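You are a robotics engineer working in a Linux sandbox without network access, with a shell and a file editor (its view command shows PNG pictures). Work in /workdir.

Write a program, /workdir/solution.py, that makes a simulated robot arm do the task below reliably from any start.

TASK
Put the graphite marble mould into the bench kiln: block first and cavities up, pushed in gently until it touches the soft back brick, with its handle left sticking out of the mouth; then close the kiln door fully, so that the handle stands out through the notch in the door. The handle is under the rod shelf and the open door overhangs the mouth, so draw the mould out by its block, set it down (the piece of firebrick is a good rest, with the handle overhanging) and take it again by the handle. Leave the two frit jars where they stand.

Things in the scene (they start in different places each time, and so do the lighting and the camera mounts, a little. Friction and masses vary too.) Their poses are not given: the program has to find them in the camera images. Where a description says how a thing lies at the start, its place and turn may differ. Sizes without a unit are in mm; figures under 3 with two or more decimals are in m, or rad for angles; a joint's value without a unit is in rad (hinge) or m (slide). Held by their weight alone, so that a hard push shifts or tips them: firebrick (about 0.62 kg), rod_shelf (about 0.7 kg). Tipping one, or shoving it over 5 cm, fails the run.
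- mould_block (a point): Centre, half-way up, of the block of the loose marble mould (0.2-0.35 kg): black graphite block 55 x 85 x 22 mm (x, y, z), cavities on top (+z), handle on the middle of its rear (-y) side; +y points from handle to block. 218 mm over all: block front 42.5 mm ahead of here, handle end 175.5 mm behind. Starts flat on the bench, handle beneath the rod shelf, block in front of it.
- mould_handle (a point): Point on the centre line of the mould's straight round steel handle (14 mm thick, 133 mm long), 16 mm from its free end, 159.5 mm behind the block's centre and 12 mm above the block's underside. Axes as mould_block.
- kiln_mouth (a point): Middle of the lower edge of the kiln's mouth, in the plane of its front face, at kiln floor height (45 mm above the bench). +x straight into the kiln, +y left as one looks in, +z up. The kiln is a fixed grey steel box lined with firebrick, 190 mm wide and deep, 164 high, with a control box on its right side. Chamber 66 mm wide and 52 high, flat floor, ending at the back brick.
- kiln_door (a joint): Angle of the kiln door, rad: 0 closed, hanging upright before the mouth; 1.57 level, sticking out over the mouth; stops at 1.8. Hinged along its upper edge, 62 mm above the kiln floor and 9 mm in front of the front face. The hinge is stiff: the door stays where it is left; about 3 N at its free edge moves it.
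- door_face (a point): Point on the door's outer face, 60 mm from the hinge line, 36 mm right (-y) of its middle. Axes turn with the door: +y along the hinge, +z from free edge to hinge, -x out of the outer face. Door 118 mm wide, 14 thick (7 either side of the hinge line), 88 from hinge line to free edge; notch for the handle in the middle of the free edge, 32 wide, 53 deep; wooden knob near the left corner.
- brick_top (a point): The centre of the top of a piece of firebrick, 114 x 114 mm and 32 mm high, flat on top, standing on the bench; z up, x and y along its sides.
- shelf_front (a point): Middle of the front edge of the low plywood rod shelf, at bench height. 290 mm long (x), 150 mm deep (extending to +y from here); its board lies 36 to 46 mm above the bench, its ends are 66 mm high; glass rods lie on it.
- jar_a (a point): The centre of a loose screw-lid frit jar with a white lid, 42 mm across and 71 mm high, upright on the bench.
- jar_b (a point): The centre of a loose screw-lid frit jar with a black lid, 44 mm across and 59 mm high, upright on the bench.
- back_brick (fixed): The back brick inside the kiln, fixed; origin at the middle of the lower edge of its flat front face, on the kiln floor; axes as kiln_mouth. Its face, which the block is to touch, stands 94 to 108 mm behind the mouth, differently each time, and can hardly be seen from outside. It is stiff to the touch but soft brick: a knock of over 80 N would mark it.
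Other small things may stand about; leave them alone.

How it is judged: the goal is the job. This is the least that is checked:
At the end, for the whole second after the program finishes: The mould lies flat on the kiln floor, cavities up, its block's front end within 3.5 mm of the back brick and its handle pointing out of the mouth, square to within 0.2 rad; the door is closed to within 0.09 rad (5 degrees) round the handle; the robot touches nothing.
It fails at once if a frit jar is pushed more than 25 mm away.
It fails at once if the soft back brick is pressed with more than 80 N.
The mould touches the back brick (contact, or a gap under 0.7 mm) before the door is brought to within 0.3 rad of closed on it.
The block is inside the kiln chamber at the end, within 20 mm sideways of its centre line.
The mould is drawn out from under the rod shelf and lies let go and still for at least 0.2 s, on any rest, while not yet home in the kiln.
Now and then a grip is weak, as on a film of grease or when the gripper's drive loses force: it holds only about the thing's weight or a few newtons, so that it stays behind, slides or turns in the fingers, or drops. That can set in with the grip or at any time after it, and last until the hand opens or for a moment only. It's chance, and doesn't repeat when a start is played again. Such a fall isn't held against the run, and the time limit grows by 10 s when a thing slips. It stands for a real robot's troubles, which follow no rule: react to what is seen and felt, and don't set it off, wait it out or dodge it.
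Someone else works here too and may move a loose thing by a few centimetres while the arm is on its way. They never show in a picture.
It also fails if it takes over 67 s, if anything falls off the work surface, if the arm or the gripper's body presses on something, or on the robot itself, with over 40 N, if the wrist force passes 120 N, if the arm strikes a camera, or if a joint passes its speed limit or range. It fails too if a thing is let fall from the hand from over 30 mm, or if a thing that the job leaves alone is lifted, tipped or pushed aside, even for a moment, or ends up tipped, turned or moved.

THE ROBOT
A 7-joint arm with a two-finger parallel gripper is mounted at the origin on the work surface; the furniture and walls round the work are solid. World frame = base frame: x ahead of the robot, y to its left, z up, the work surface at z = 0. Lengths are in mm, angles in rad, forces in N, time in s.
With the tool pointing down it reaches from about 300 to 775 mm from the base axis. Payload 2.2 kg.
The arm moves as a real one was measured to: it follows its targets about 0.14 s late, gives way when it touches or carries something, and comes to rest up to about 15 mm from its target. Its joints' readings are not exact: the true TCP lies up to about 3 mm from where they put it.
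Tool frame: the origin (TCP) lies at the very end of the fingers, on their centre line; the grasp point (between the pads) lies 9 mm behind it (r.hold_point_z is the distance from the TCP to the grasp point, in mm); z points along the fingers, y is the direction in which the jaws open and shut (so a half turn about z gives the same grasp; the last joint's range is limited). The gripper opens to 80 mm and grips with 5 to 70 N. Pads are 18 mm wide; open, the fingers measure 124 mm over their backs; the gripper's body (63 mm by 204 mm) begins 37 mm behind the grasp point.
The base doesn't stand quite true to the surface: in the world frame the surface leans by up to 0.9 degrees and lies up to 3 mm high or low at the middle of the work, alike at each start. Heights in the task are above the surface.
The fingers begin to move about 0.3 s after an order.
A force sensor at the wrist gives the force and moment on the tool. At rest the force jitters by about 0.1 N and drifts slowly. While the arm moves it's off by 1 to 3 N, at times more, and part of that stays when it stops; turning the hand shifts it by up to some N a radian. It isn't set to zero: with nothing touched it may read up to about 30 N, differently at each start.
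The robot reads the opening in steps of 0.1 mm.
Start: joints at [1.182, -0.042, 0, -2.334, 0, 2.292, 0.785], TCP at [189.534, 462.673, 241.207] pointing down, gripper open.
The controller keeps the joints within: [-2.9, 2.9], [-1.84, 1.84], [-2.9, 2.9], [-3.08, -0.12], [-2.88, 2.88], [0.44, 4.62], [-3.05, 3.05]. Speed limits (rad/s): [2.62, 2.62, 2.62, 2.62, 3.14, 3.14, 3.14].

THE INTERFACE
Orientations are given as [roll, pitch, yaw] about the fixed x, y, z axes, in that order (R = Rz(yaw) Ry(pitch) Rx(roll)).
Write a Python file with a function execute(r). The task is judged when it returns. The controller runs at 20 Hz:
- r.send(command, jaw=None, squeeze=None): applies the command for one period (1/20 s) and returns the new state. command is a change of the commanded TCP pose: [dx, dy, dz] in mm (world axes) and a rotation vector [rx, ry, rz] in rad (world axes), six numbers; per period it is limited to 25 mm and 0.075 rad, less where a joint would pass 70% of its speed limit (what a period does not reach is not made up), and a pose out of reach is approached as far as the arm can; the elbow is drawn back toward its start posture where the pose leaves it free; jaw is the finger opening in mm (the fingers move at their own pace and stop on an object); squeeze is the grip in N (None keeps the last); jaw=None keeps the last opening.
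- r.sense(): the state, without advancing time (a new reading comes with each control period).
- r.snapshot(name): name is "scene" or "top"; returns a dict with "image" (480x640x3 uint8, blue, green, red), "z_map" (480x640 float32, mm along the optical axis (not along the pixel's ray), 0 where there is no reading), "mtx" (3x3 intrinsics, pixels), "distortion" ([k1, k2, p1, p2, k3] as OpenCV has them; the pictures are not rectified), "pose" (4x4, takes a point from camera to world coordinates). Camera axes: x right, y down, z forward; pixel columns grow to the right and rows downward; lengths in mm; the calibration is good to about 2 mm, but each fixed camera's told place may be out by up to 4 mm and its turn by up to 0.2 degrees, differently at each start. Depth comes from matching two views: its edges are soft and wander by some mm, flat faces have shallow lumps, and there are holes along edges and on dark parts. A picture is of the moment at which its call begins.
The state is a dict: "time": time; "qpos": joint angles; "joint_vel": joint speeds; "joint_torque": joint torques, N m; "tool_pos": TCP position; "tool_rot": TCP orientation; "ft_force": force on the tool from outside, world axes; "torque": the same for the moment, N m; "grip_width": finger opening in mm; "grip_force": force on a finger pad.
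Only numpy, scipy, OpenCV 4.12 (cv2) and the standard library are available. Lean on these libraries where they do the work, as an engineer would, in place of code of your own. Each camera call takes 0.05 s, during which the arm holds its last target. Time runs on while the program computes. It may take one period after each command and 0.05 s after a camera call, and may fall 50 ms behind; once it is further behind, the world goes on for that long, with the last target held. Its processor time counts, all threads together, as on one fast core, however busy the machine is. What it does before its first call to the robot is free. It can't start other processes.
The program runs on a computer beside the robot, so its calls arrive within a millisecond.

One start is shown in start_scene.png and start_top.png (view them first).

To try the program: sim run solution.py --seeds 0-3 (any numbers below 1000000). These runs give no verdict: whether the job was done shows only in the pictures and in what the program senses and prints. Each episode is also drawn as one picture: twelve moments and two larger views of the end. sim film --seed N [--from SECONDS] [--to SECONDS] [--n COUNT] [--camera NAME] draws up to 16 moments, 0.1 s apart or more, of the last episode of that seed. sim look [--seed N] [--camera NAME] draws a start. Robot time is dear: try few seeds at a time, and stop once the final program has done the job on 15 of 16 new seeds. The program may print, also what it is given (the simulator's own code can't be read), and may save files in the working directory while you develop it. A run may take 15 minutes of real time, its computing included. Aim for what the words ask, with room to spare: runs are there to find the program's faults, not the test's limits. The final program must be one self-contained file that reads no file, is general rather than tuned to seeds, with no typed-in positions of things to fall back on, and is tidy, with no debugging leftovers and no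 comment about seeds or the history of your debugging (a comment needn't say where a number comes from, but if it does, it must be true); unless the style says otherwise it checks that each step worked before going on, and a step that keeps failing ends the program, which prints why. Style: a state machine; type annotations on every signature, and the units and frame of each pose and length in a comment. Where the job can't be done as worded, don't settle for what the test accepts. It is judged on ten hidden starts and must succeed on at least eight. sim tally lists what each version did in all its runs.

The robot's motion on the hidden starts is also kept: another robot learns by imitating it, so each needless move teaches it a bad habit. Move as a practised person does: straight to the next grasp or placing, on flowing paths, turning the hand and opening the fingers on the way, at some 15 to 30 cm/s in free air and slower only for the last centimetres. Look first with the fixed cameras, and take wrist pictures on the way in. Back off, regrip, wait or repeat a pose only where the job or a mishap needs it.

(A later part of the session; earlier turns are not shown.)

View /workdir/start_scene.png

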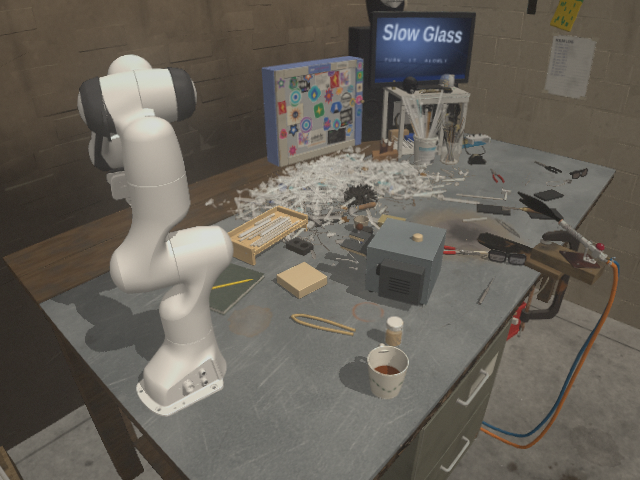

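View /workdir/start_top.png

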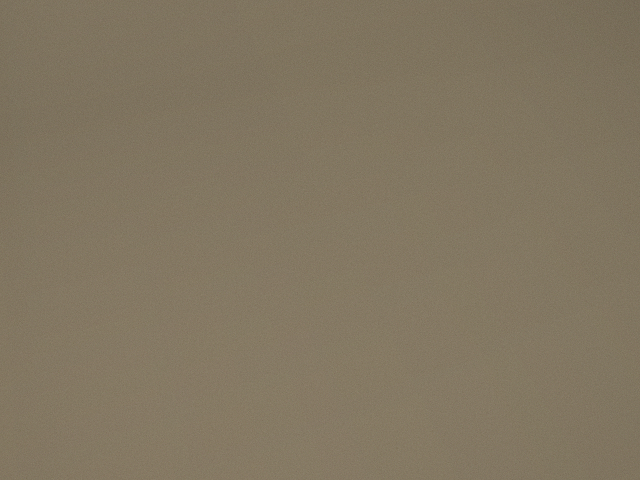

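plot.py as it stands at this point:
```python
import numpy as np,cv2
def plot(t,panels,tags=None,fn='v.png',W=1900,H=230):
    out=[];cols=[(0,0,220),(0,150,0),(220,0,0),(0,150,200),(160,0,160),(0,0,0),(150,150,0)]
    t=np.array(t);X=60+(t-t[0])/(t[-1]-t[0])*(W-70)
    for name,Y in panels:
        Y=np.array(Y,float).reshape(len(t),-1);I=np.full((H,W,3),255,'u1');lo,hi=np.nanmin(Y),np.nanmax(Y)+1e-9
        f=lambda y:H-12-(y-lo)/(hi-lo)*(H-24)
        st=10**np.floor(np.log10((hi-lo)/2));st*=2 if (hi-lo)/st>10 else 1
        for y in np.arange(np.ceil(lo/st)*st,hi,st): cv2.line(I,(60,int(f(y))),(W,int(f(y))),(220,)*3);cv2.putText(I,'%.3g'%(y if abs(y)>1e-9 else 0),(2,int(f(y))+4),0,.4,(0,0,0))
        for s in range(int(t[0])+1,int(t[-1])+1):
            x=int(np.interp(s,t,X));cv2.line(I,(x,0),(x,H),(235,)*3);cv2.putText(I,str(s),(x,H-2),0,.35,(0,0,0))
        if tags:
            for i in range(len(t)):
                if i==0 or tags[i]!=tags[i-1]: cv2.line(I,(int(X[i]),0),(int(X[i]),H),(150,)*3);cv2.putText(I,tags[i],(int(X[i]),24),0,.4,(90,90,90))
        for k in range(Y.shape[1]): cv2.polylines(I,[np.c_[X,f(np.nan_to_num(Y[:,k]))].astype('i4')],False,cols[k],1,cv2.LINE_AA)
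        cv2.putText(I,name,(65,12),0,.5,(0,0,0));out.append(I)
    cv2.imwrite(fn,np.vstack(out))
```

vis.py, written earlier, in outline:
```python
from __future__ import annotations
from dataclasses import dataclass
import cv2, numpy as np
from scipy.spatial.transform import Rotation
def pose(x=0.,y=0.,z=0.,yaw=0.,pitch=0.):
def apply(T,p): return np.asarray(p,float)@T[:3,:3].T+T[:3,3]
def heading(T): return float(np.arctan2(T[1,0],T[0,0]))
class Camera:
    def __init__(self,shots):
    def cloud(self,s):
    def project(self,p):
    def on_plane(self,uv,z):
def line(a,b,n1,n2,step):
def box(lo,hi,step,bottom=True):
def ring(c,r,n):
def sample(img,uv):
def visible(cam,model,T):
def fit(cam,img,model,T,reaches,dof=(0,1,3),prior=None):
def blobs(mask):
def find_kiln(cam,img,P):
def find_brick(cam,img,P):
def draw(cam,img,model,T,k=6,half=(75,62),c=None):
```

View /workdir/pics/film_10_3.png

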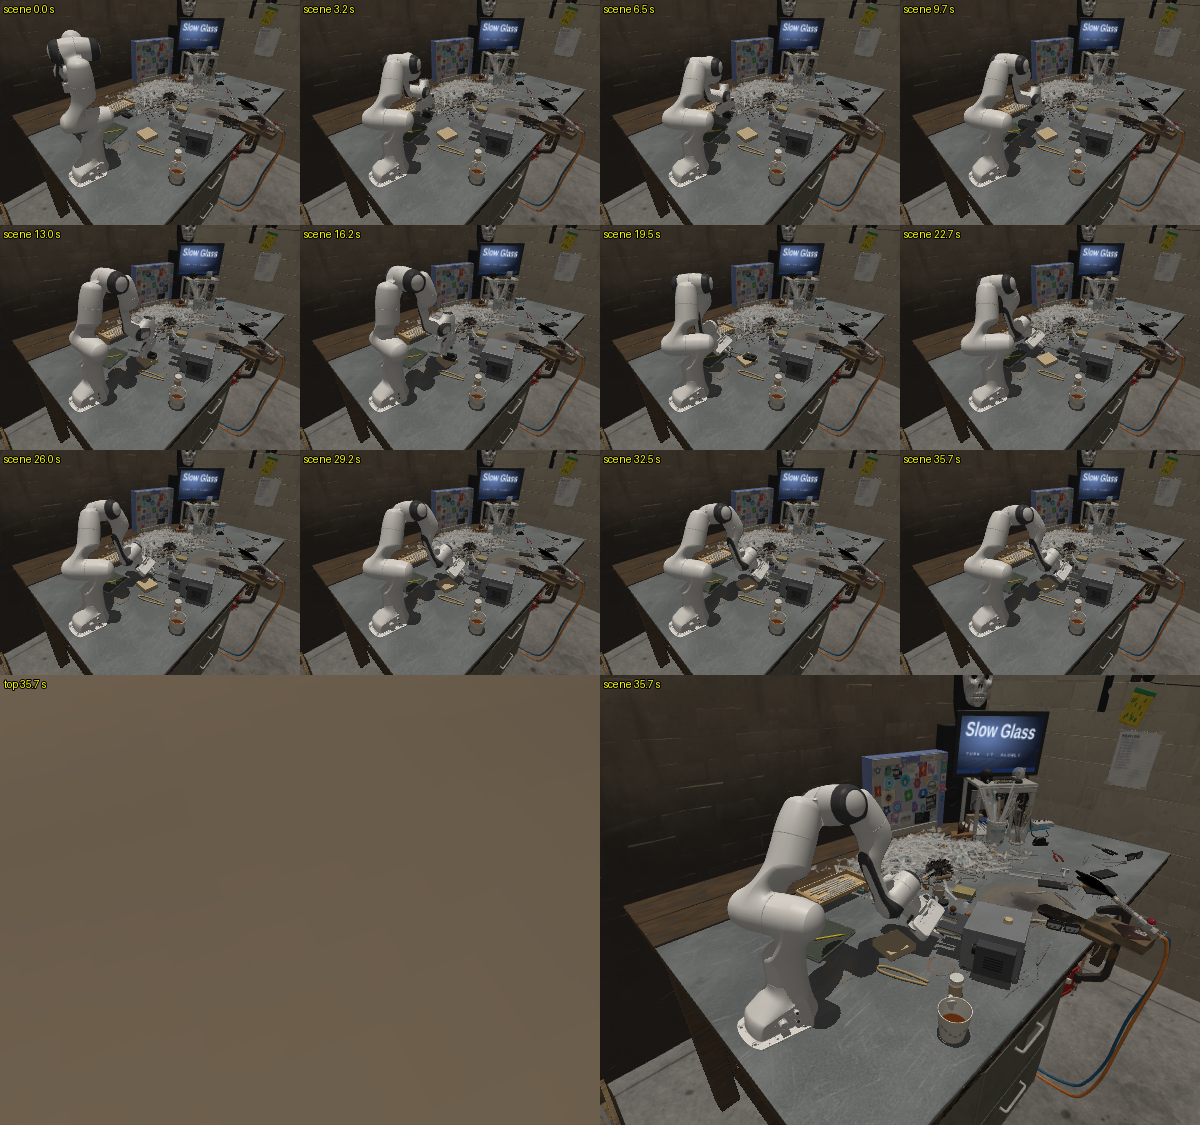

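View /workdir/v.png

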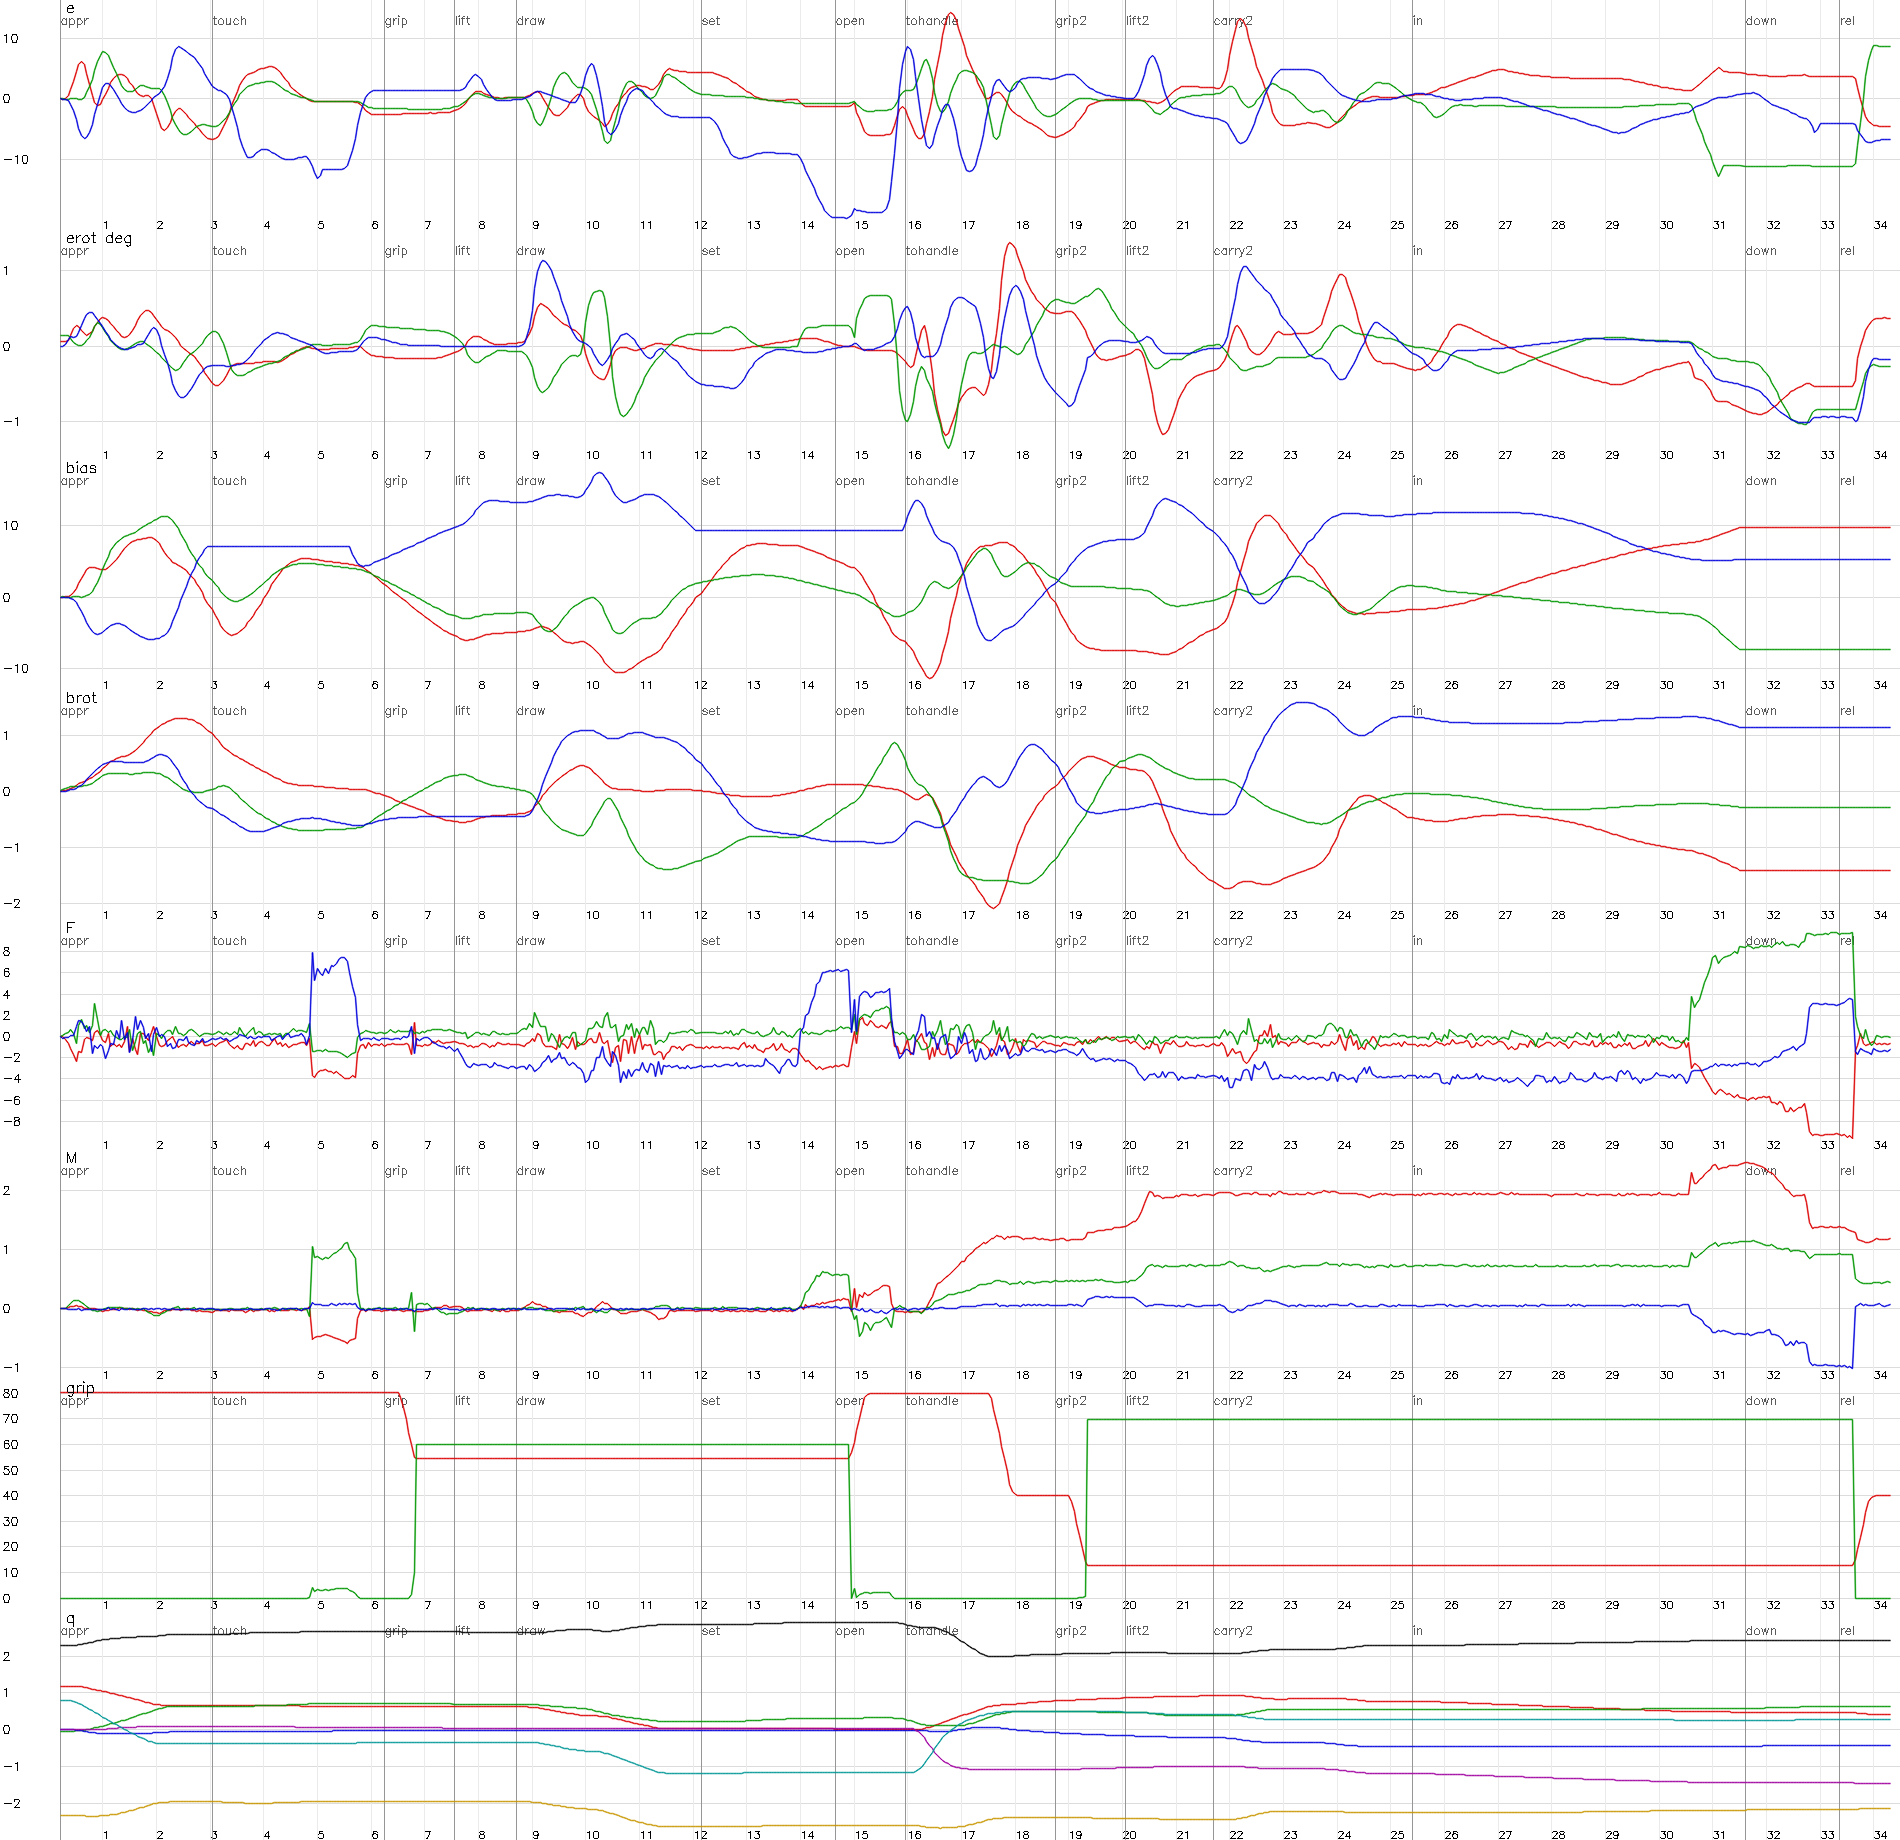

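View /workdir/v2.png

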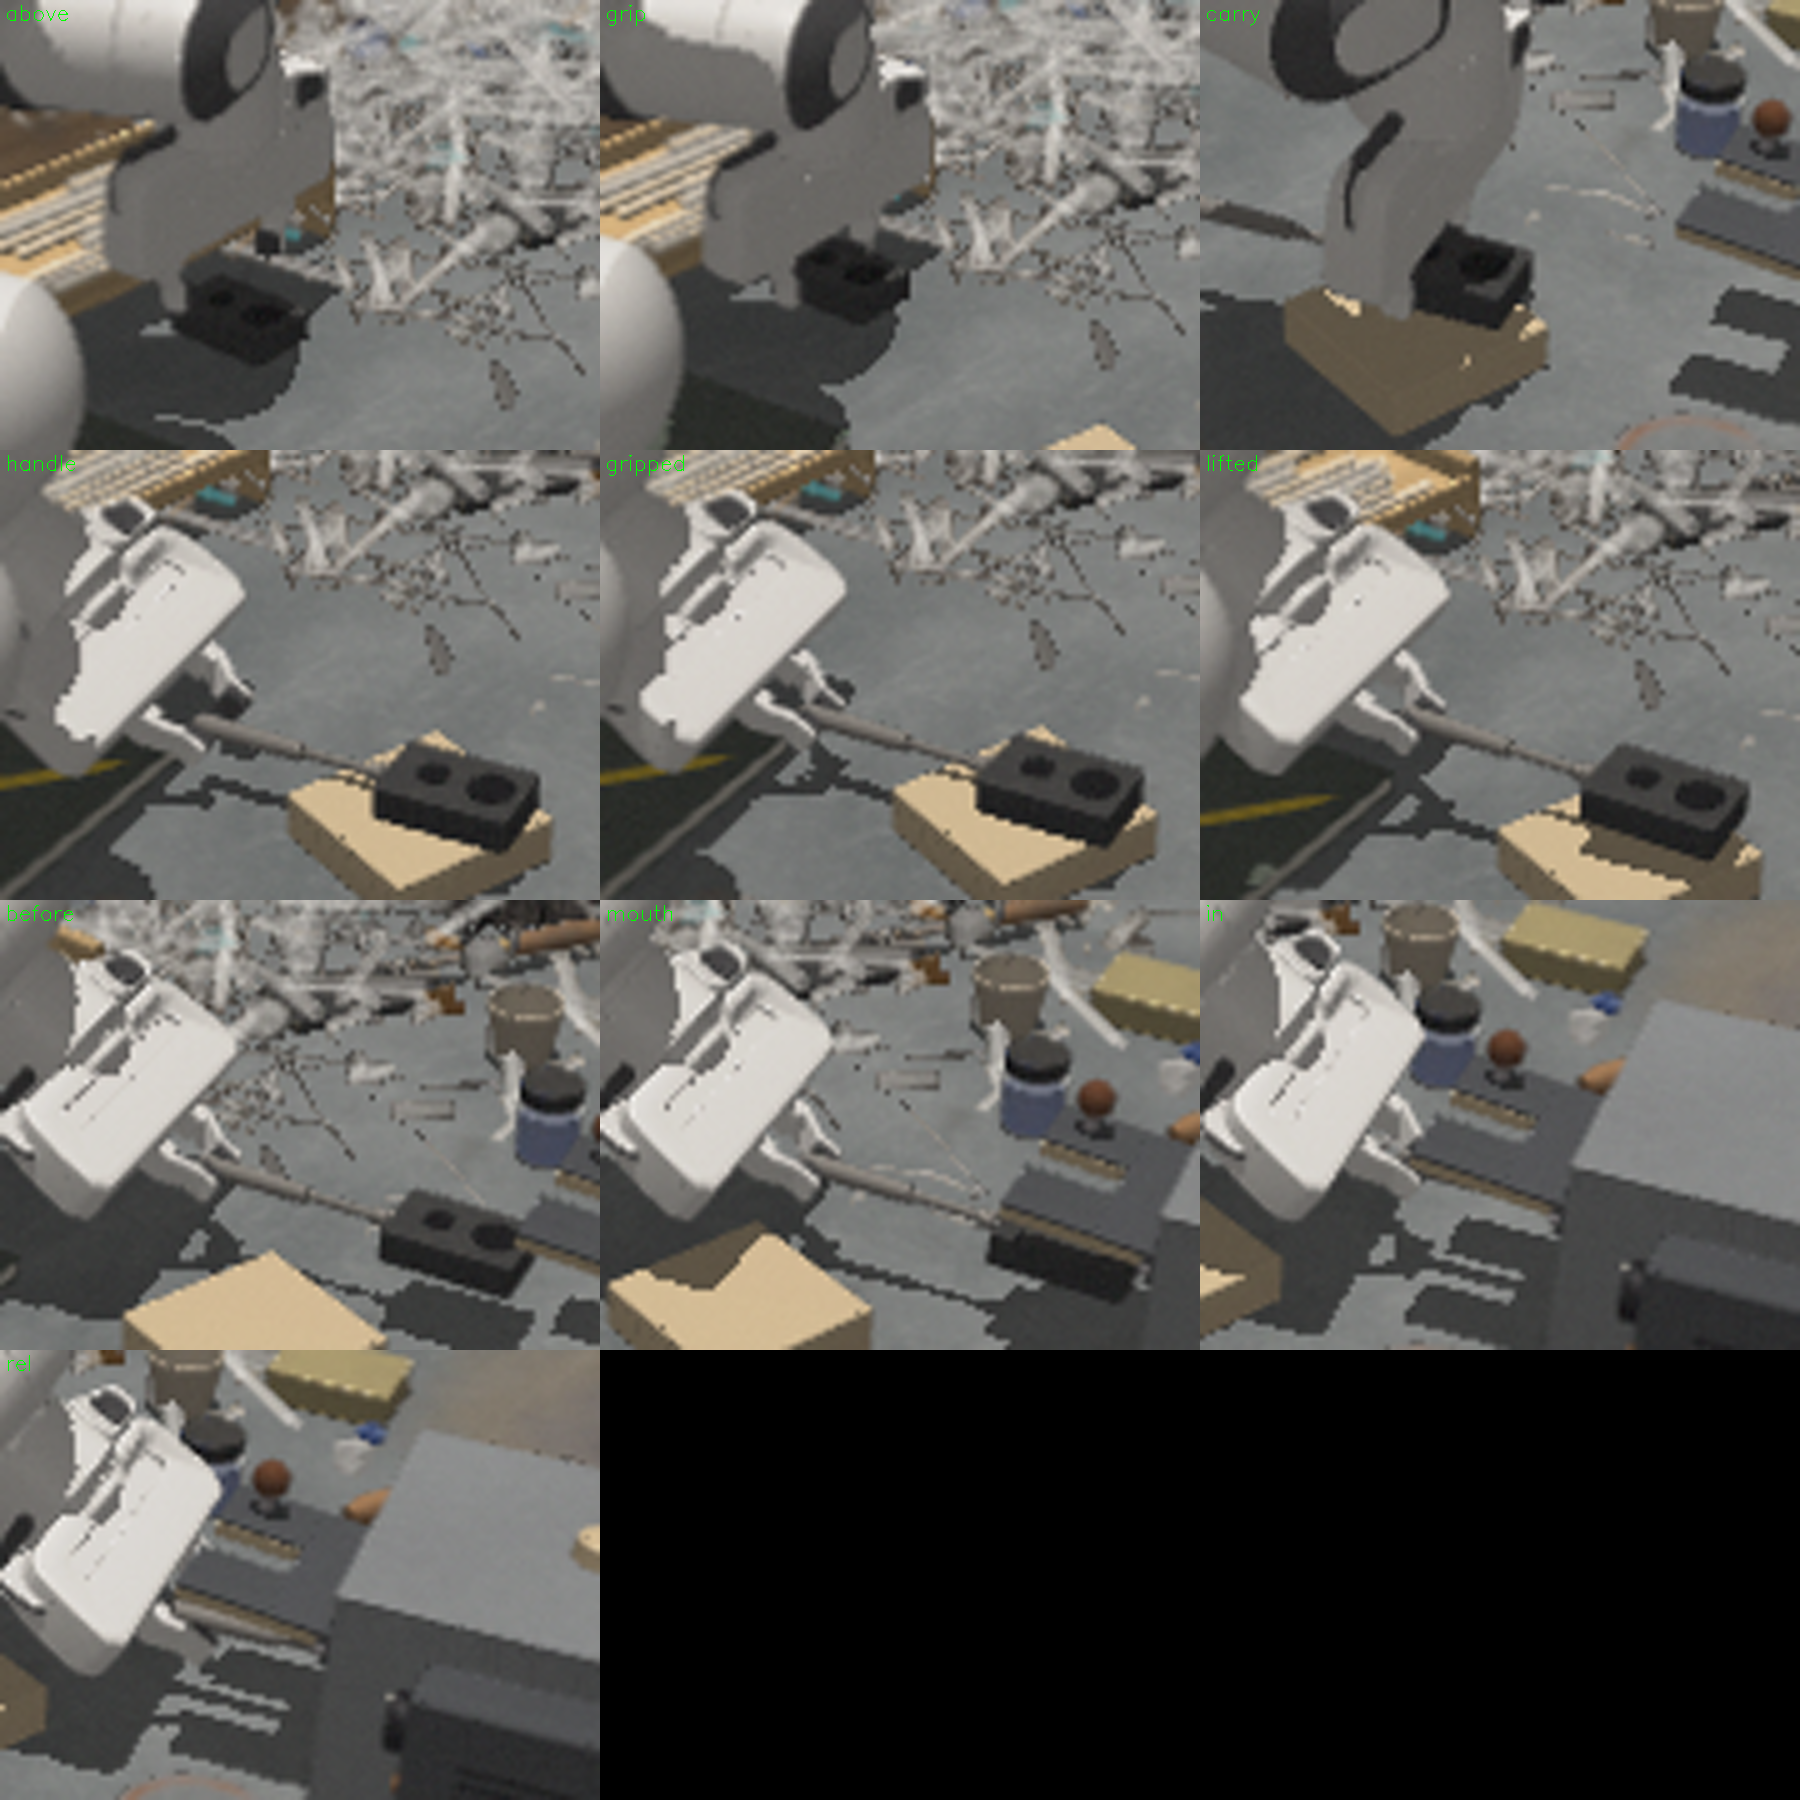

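```bash
cd /workdir; cat > dyn.py <<'E'
import numpy as np
from scipy.spatial.transform import Rotation
DH=[(0,333,0),(0,0,-1),(0,316,1),(82.5,0,1),(-82.5,384,-1),(0,0,1),(88,0,1)]
def frames(q):
    T=np.eye(4);out=[]
    for (a,d,k),t in zip(DH,q):
        ca,sa=(1,0) if k==0 else (0,k);c,s=np.cos(t),np.sin(t)
        T=T@np.array([[c,-s,0,a],[s*ca,c*ca,-sa,-sa*d],[s*sa,c*sa,ca,ca*d],[0,0,0,1]]);out.append(T)
    return np.array(out)
def fk(q,L=219.):
    F=frames(q);T=F[-1].copy();T[:3,3]+=T[:3,2]*L;T[:3,:3]=T[:3,:3]@Rotation.from_rotvec([0,0,-np.pi/4]).as_matrix()
    J=np.vstack([np.cross(F[:,:3,2],T[:3,3]-F[:,:3,3]).T,F[:,:3,2].T]);return T,J
E
cat > id1.py <<'E'
import pickle;from plot import *;from dyn import *;from vis import pose
L,pics,B,K,Br=pickle.load(open('exp1.pkl','rb'))
g=lambda k:np.array([l[k] for l in L])
q=g('qpos');qd=g('joint_vel')
for i in (0,300,500):
    T,J=fk(q[i]);print(T[:3,:3].T@(L[i]['tool_pos']-T[:3,3]),Rotation.from_matrix(T[:3,:3].T@Rotation.from_euler('xyz',L[i]['tool_rot']).as_matrix()).as_rotvec())
b=np.vstack([np.zeros(6),g('bias')[:-1]]);E=[];Js=[]
Cs=[]
for i,l in enumerate(L):
    C=pose(*l['d']);C[:3,3]+=b[i,:3];C[:3,:3]=Rotation.from_rotvec(b[i,3:]).as_matrix()@C[:3,:3]@np.diag([-1,1,-1]);C=B@C;Cs.append(C)
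for i,l in enumerate(L):
    C=Cs[i]
    E.append(np.r_[C[:3,3]-l['tool_pos'],Rotation.from_matrix(C[:3,:3]@Rotation.from_euler('xyz',l['tool_rot']).as_matrix().T).as_rotvec()]);Js.append(fk(q[i])[1])
E=np.array(E);Js=np.array(Js)
dq=np.array([np.linalg.pinv(J)@e for J,e in zip(Js,E)])
plot(g('time'),[('j%d dq, .14qd (deg)'%(j+1),np.degrees(np.c_[np.clip(dq[:,j]-.14*qd[:,j],-.04,.04),np.clip(.14*qd[:,j],-.02,.02)])) for j in range(7)]+[('tau',g('joint_torque')-g('joint_torque')[0])],list(g('tag')))
print(np.diff(g('time')).max())
E
python3 id1.py
```

View /workdir/v.png

```text
[-1.16668759e-14 -4.98955479e-13  2.00000000e-01] [ 1.46123586e-15 -2.32907211e-16  1.15670658e-06]
[5.77576594e-13 1.46705169e-13 2.00000000e-01] [-6.65874093e-16  1.79834985e-15  1.15670658e-06]
[5.01348762e-13 1.61566259e-13 2.00000000e-01] [-8.03989574e-17  1.98718140e-15  1.15670658e-06]
0.10000000000000142
```

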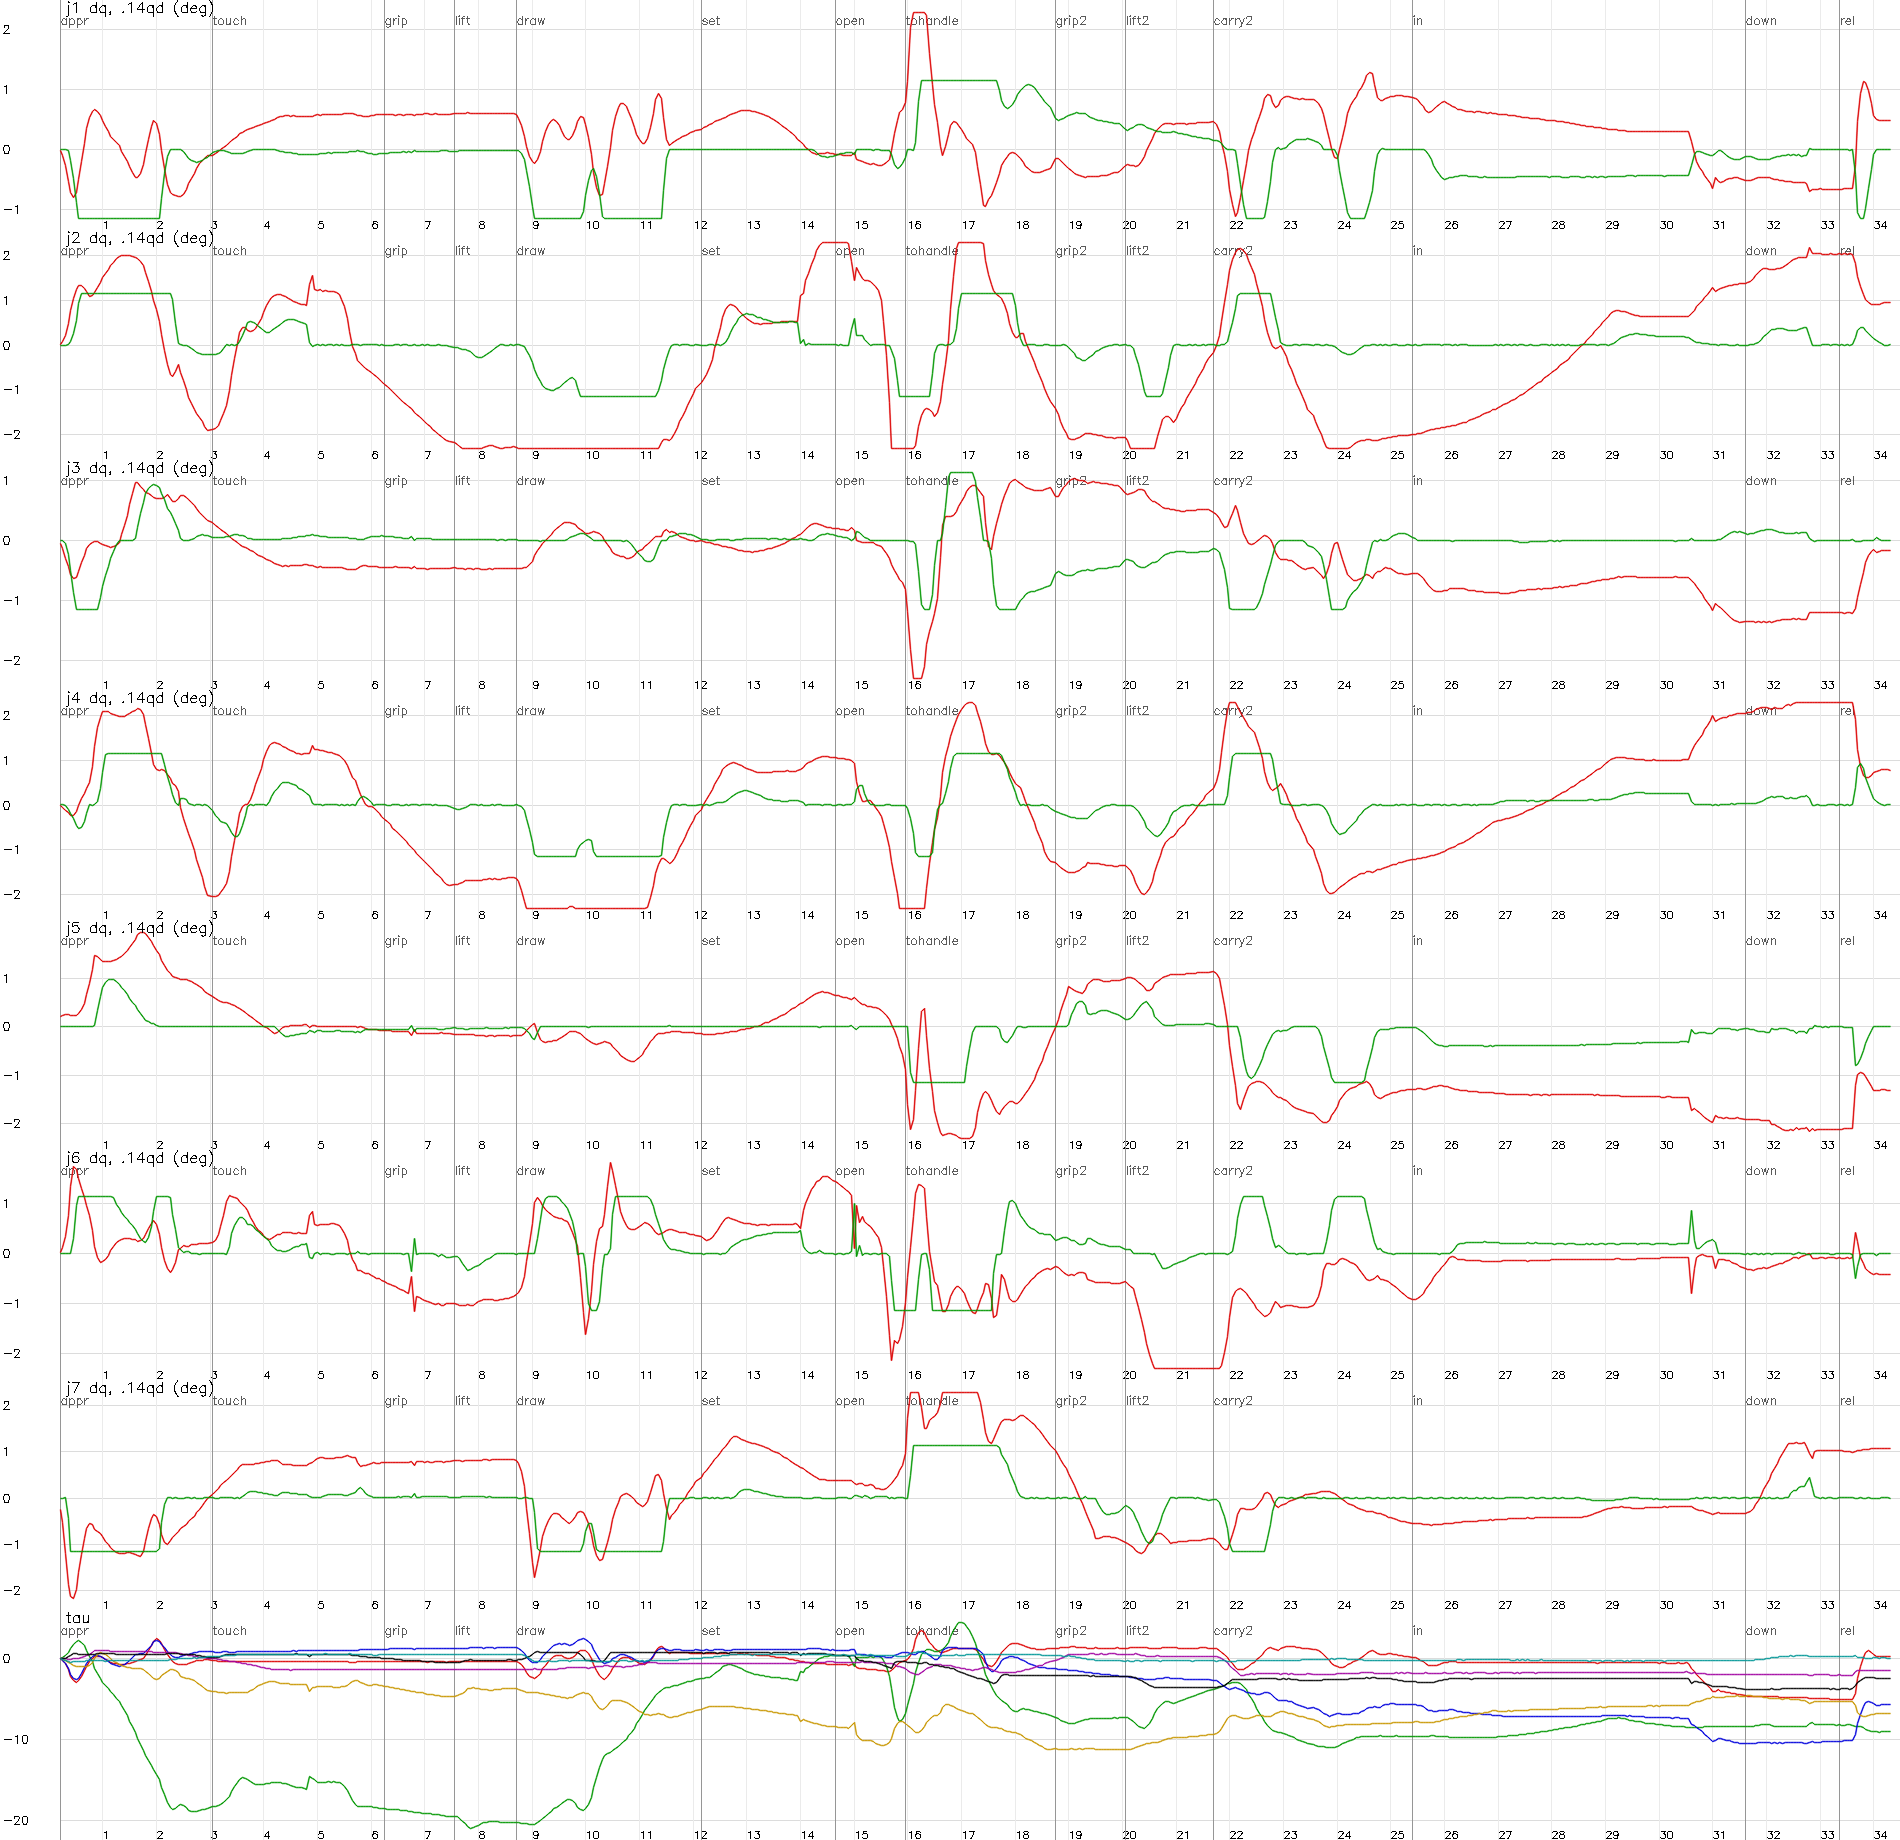

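```bash
cd /workdir; cat > exp2.py <<'E'
import numpy as np,pickle
from scipy.spatial.transform import Rotation as R
def execute(r):
    s=r.sense();p=s['tool_pos'].copy();Q=R.from_euler('xyz',s['tool_rot']);p0=p.copy();Q0=Q;L=[]
    rng=np.random.default_rng(0);fr=rng.uniform([[.1],[.4],[1.]],[[.3],[.8],[2.]],(3,6));am=np.array([[45],[12],[3]])*np.array([1,1,.8,.003,.003,.004])
    sm=lambda x:(lambda u:u*u*(3-2*u))(np.clip(x,0,1))
    try:
      for i in range(560):
        t=i*.05;w=(am*np.sin(2*np.pi*fr*t)*np.array([[1],[1.*(t<10 or t>19)],[1.*(5<t<10 or t>23)]])**1).sum(0)*sm(t/2)
        env=np.array([[1],[sm((10-t))+sm(t-19)],[sm(t-5)*sm(10-t)+sm(t-23)]]);w=(am*np.sin(2*np.pi*fr*t)*env).sum(0)*sm(t/2)
        a=sm(t/3);b=sm((t-11)/4)
        pn=p0+a*(np.array([480,280,260])-p0)+b*np.array([90,-160,0])+w[:3]
        Qn=R.from_rotvec(w[3:])*R.from_rotvec([0,0,.4*b])*R.from_rotvec([-1.*b,0,0])*R.from_rotvec([0,0,.4*a])*Q0
        s=r.send(np.r_[pn-p,(Qn*Q.inv()).as_rotvec()]);p,Q=pn,Qn;L.append(dict(s,p=p,Q=Q.as_matrix()))
    finally: pickle.dump(L,open('exp2.pkl','wb'))
E
sim run exp2.py --seeds 0
cat > id2.py <<'E'
import pickle;from plot import *;from dyn import *
from scipy.optimize import least_squares
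L=pickle.load(open('exp2.pkl','rb'))
g=lambda k:np.array([l[k] for l in L])
q=g('qpos');qd=g('joint_vel');tau=g('joint_torque');N=len(q)
S=np.array([1e-3]*3+[1]*3)
Fr=np.array([frames(x) for x in q]);Js=np.array([fk(x,219.2)[1] for x in q])*S[:,None]
Rm=Rotation.from_euler('xyz',g('tool_rot'))
def err(k): 
    i=np.maximum(np.arange(N)-k,0);return np.c_[g('p')[i]-g('tool_pos'),(Rotation.from_matrix(g('Q')[i])*Rm.inv()).as_rotvec()]*S
E=np.array([err(k) for k in range(4)])
Y=np.zeros((N,7,28))
for l in range(7):
    for j in range(l+1):
        z=Fr[:,j,:3,2]
        Y[:,j,4*l+3]=9.81*np.cross(z,(Fr[:,l,:3,3]-Fr[:,j,:3,3])*1e-3)[:,2]
        for k in range(3):Y[:,j,4*l+k]=9.81*np.cross(z,Fr[:,l,:3,k])[:,2]
Jp=np.linalg.pinv(Js);nul=np.linalg.svd(Js)[2][:,-1]
v=np.einsum('nij,nj->ni',Js,qd)
def res(x,full=False):
    Kq=x[:7];Kx=np.repeat(x[7:9],3);Dq=x[9:16];Dx=np.repeat(x[16:18],3);w=np.r_[1-x[18:21].sum(),x[18:21]]
    e=np.tensordot(w,E,1)
    r=tau-(Kq*np.einsum('nij,nj->ni',Jp,e)+np.einsum('nji,nj->ni',Js,Kx*e-Dx*v)-Dq*qd)
    n=Kq*nul;n/=np.linalg.norm(n,axis=1,keepdims=True);P=np.eye(7)-n[:,:,None]*n[:,None]
    A=(P@Y).reshape(-1,28);b=np.einsum('nij,nj->ni',P,r).ravel();c=np.linalg.lstsq(A,b,rcond=1e-6)[0]
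    return (c,(b-A@c).reshape(N,7)) if full else b-A@c
x0=np.r_[40,30,50,25,35,25,10,400,15,4,6,5,5,3,2,1,37,2,.3,0,0]
print(res(x0).std());o=least_squares(res,x0);print(o.x.round(2));c,r=res(o.x,True);print(r.std(0))
np.save('x.npy',o.x)
t=tau-Y@c
plot(g('time'),[('j%d'%(j+1),np.c_[t[:,j],np.clip(qd[:,j]*10,-1,1),r[:,j]]) for j in range(7)])
E
python3 id2.py
```

View /workdir/v.png

```text
seed 0: ran (29.3 s)
  peaks (forces smoothed over 0.04 s; joint_speed as a share of its limit): {'wrist_N': 1.23, 'joint_speed': 0.33}
seed 0 drawn, picture: /workdir/pics/film_11_0.png
1 run
0.34757505577898107
[113.98  46.07 131.62  21.31  37.04  27.36  10.99 225.42   8.37  10.59
   7.34  13.21   3.99   3.59   2.56   1.02  20.73   1.28   1.97  -1.69
   0.6 ]
[0.22159086 0.3416659  0.18785145 0.3104947  0.10709519 0.14616473
 0.06842679]
```

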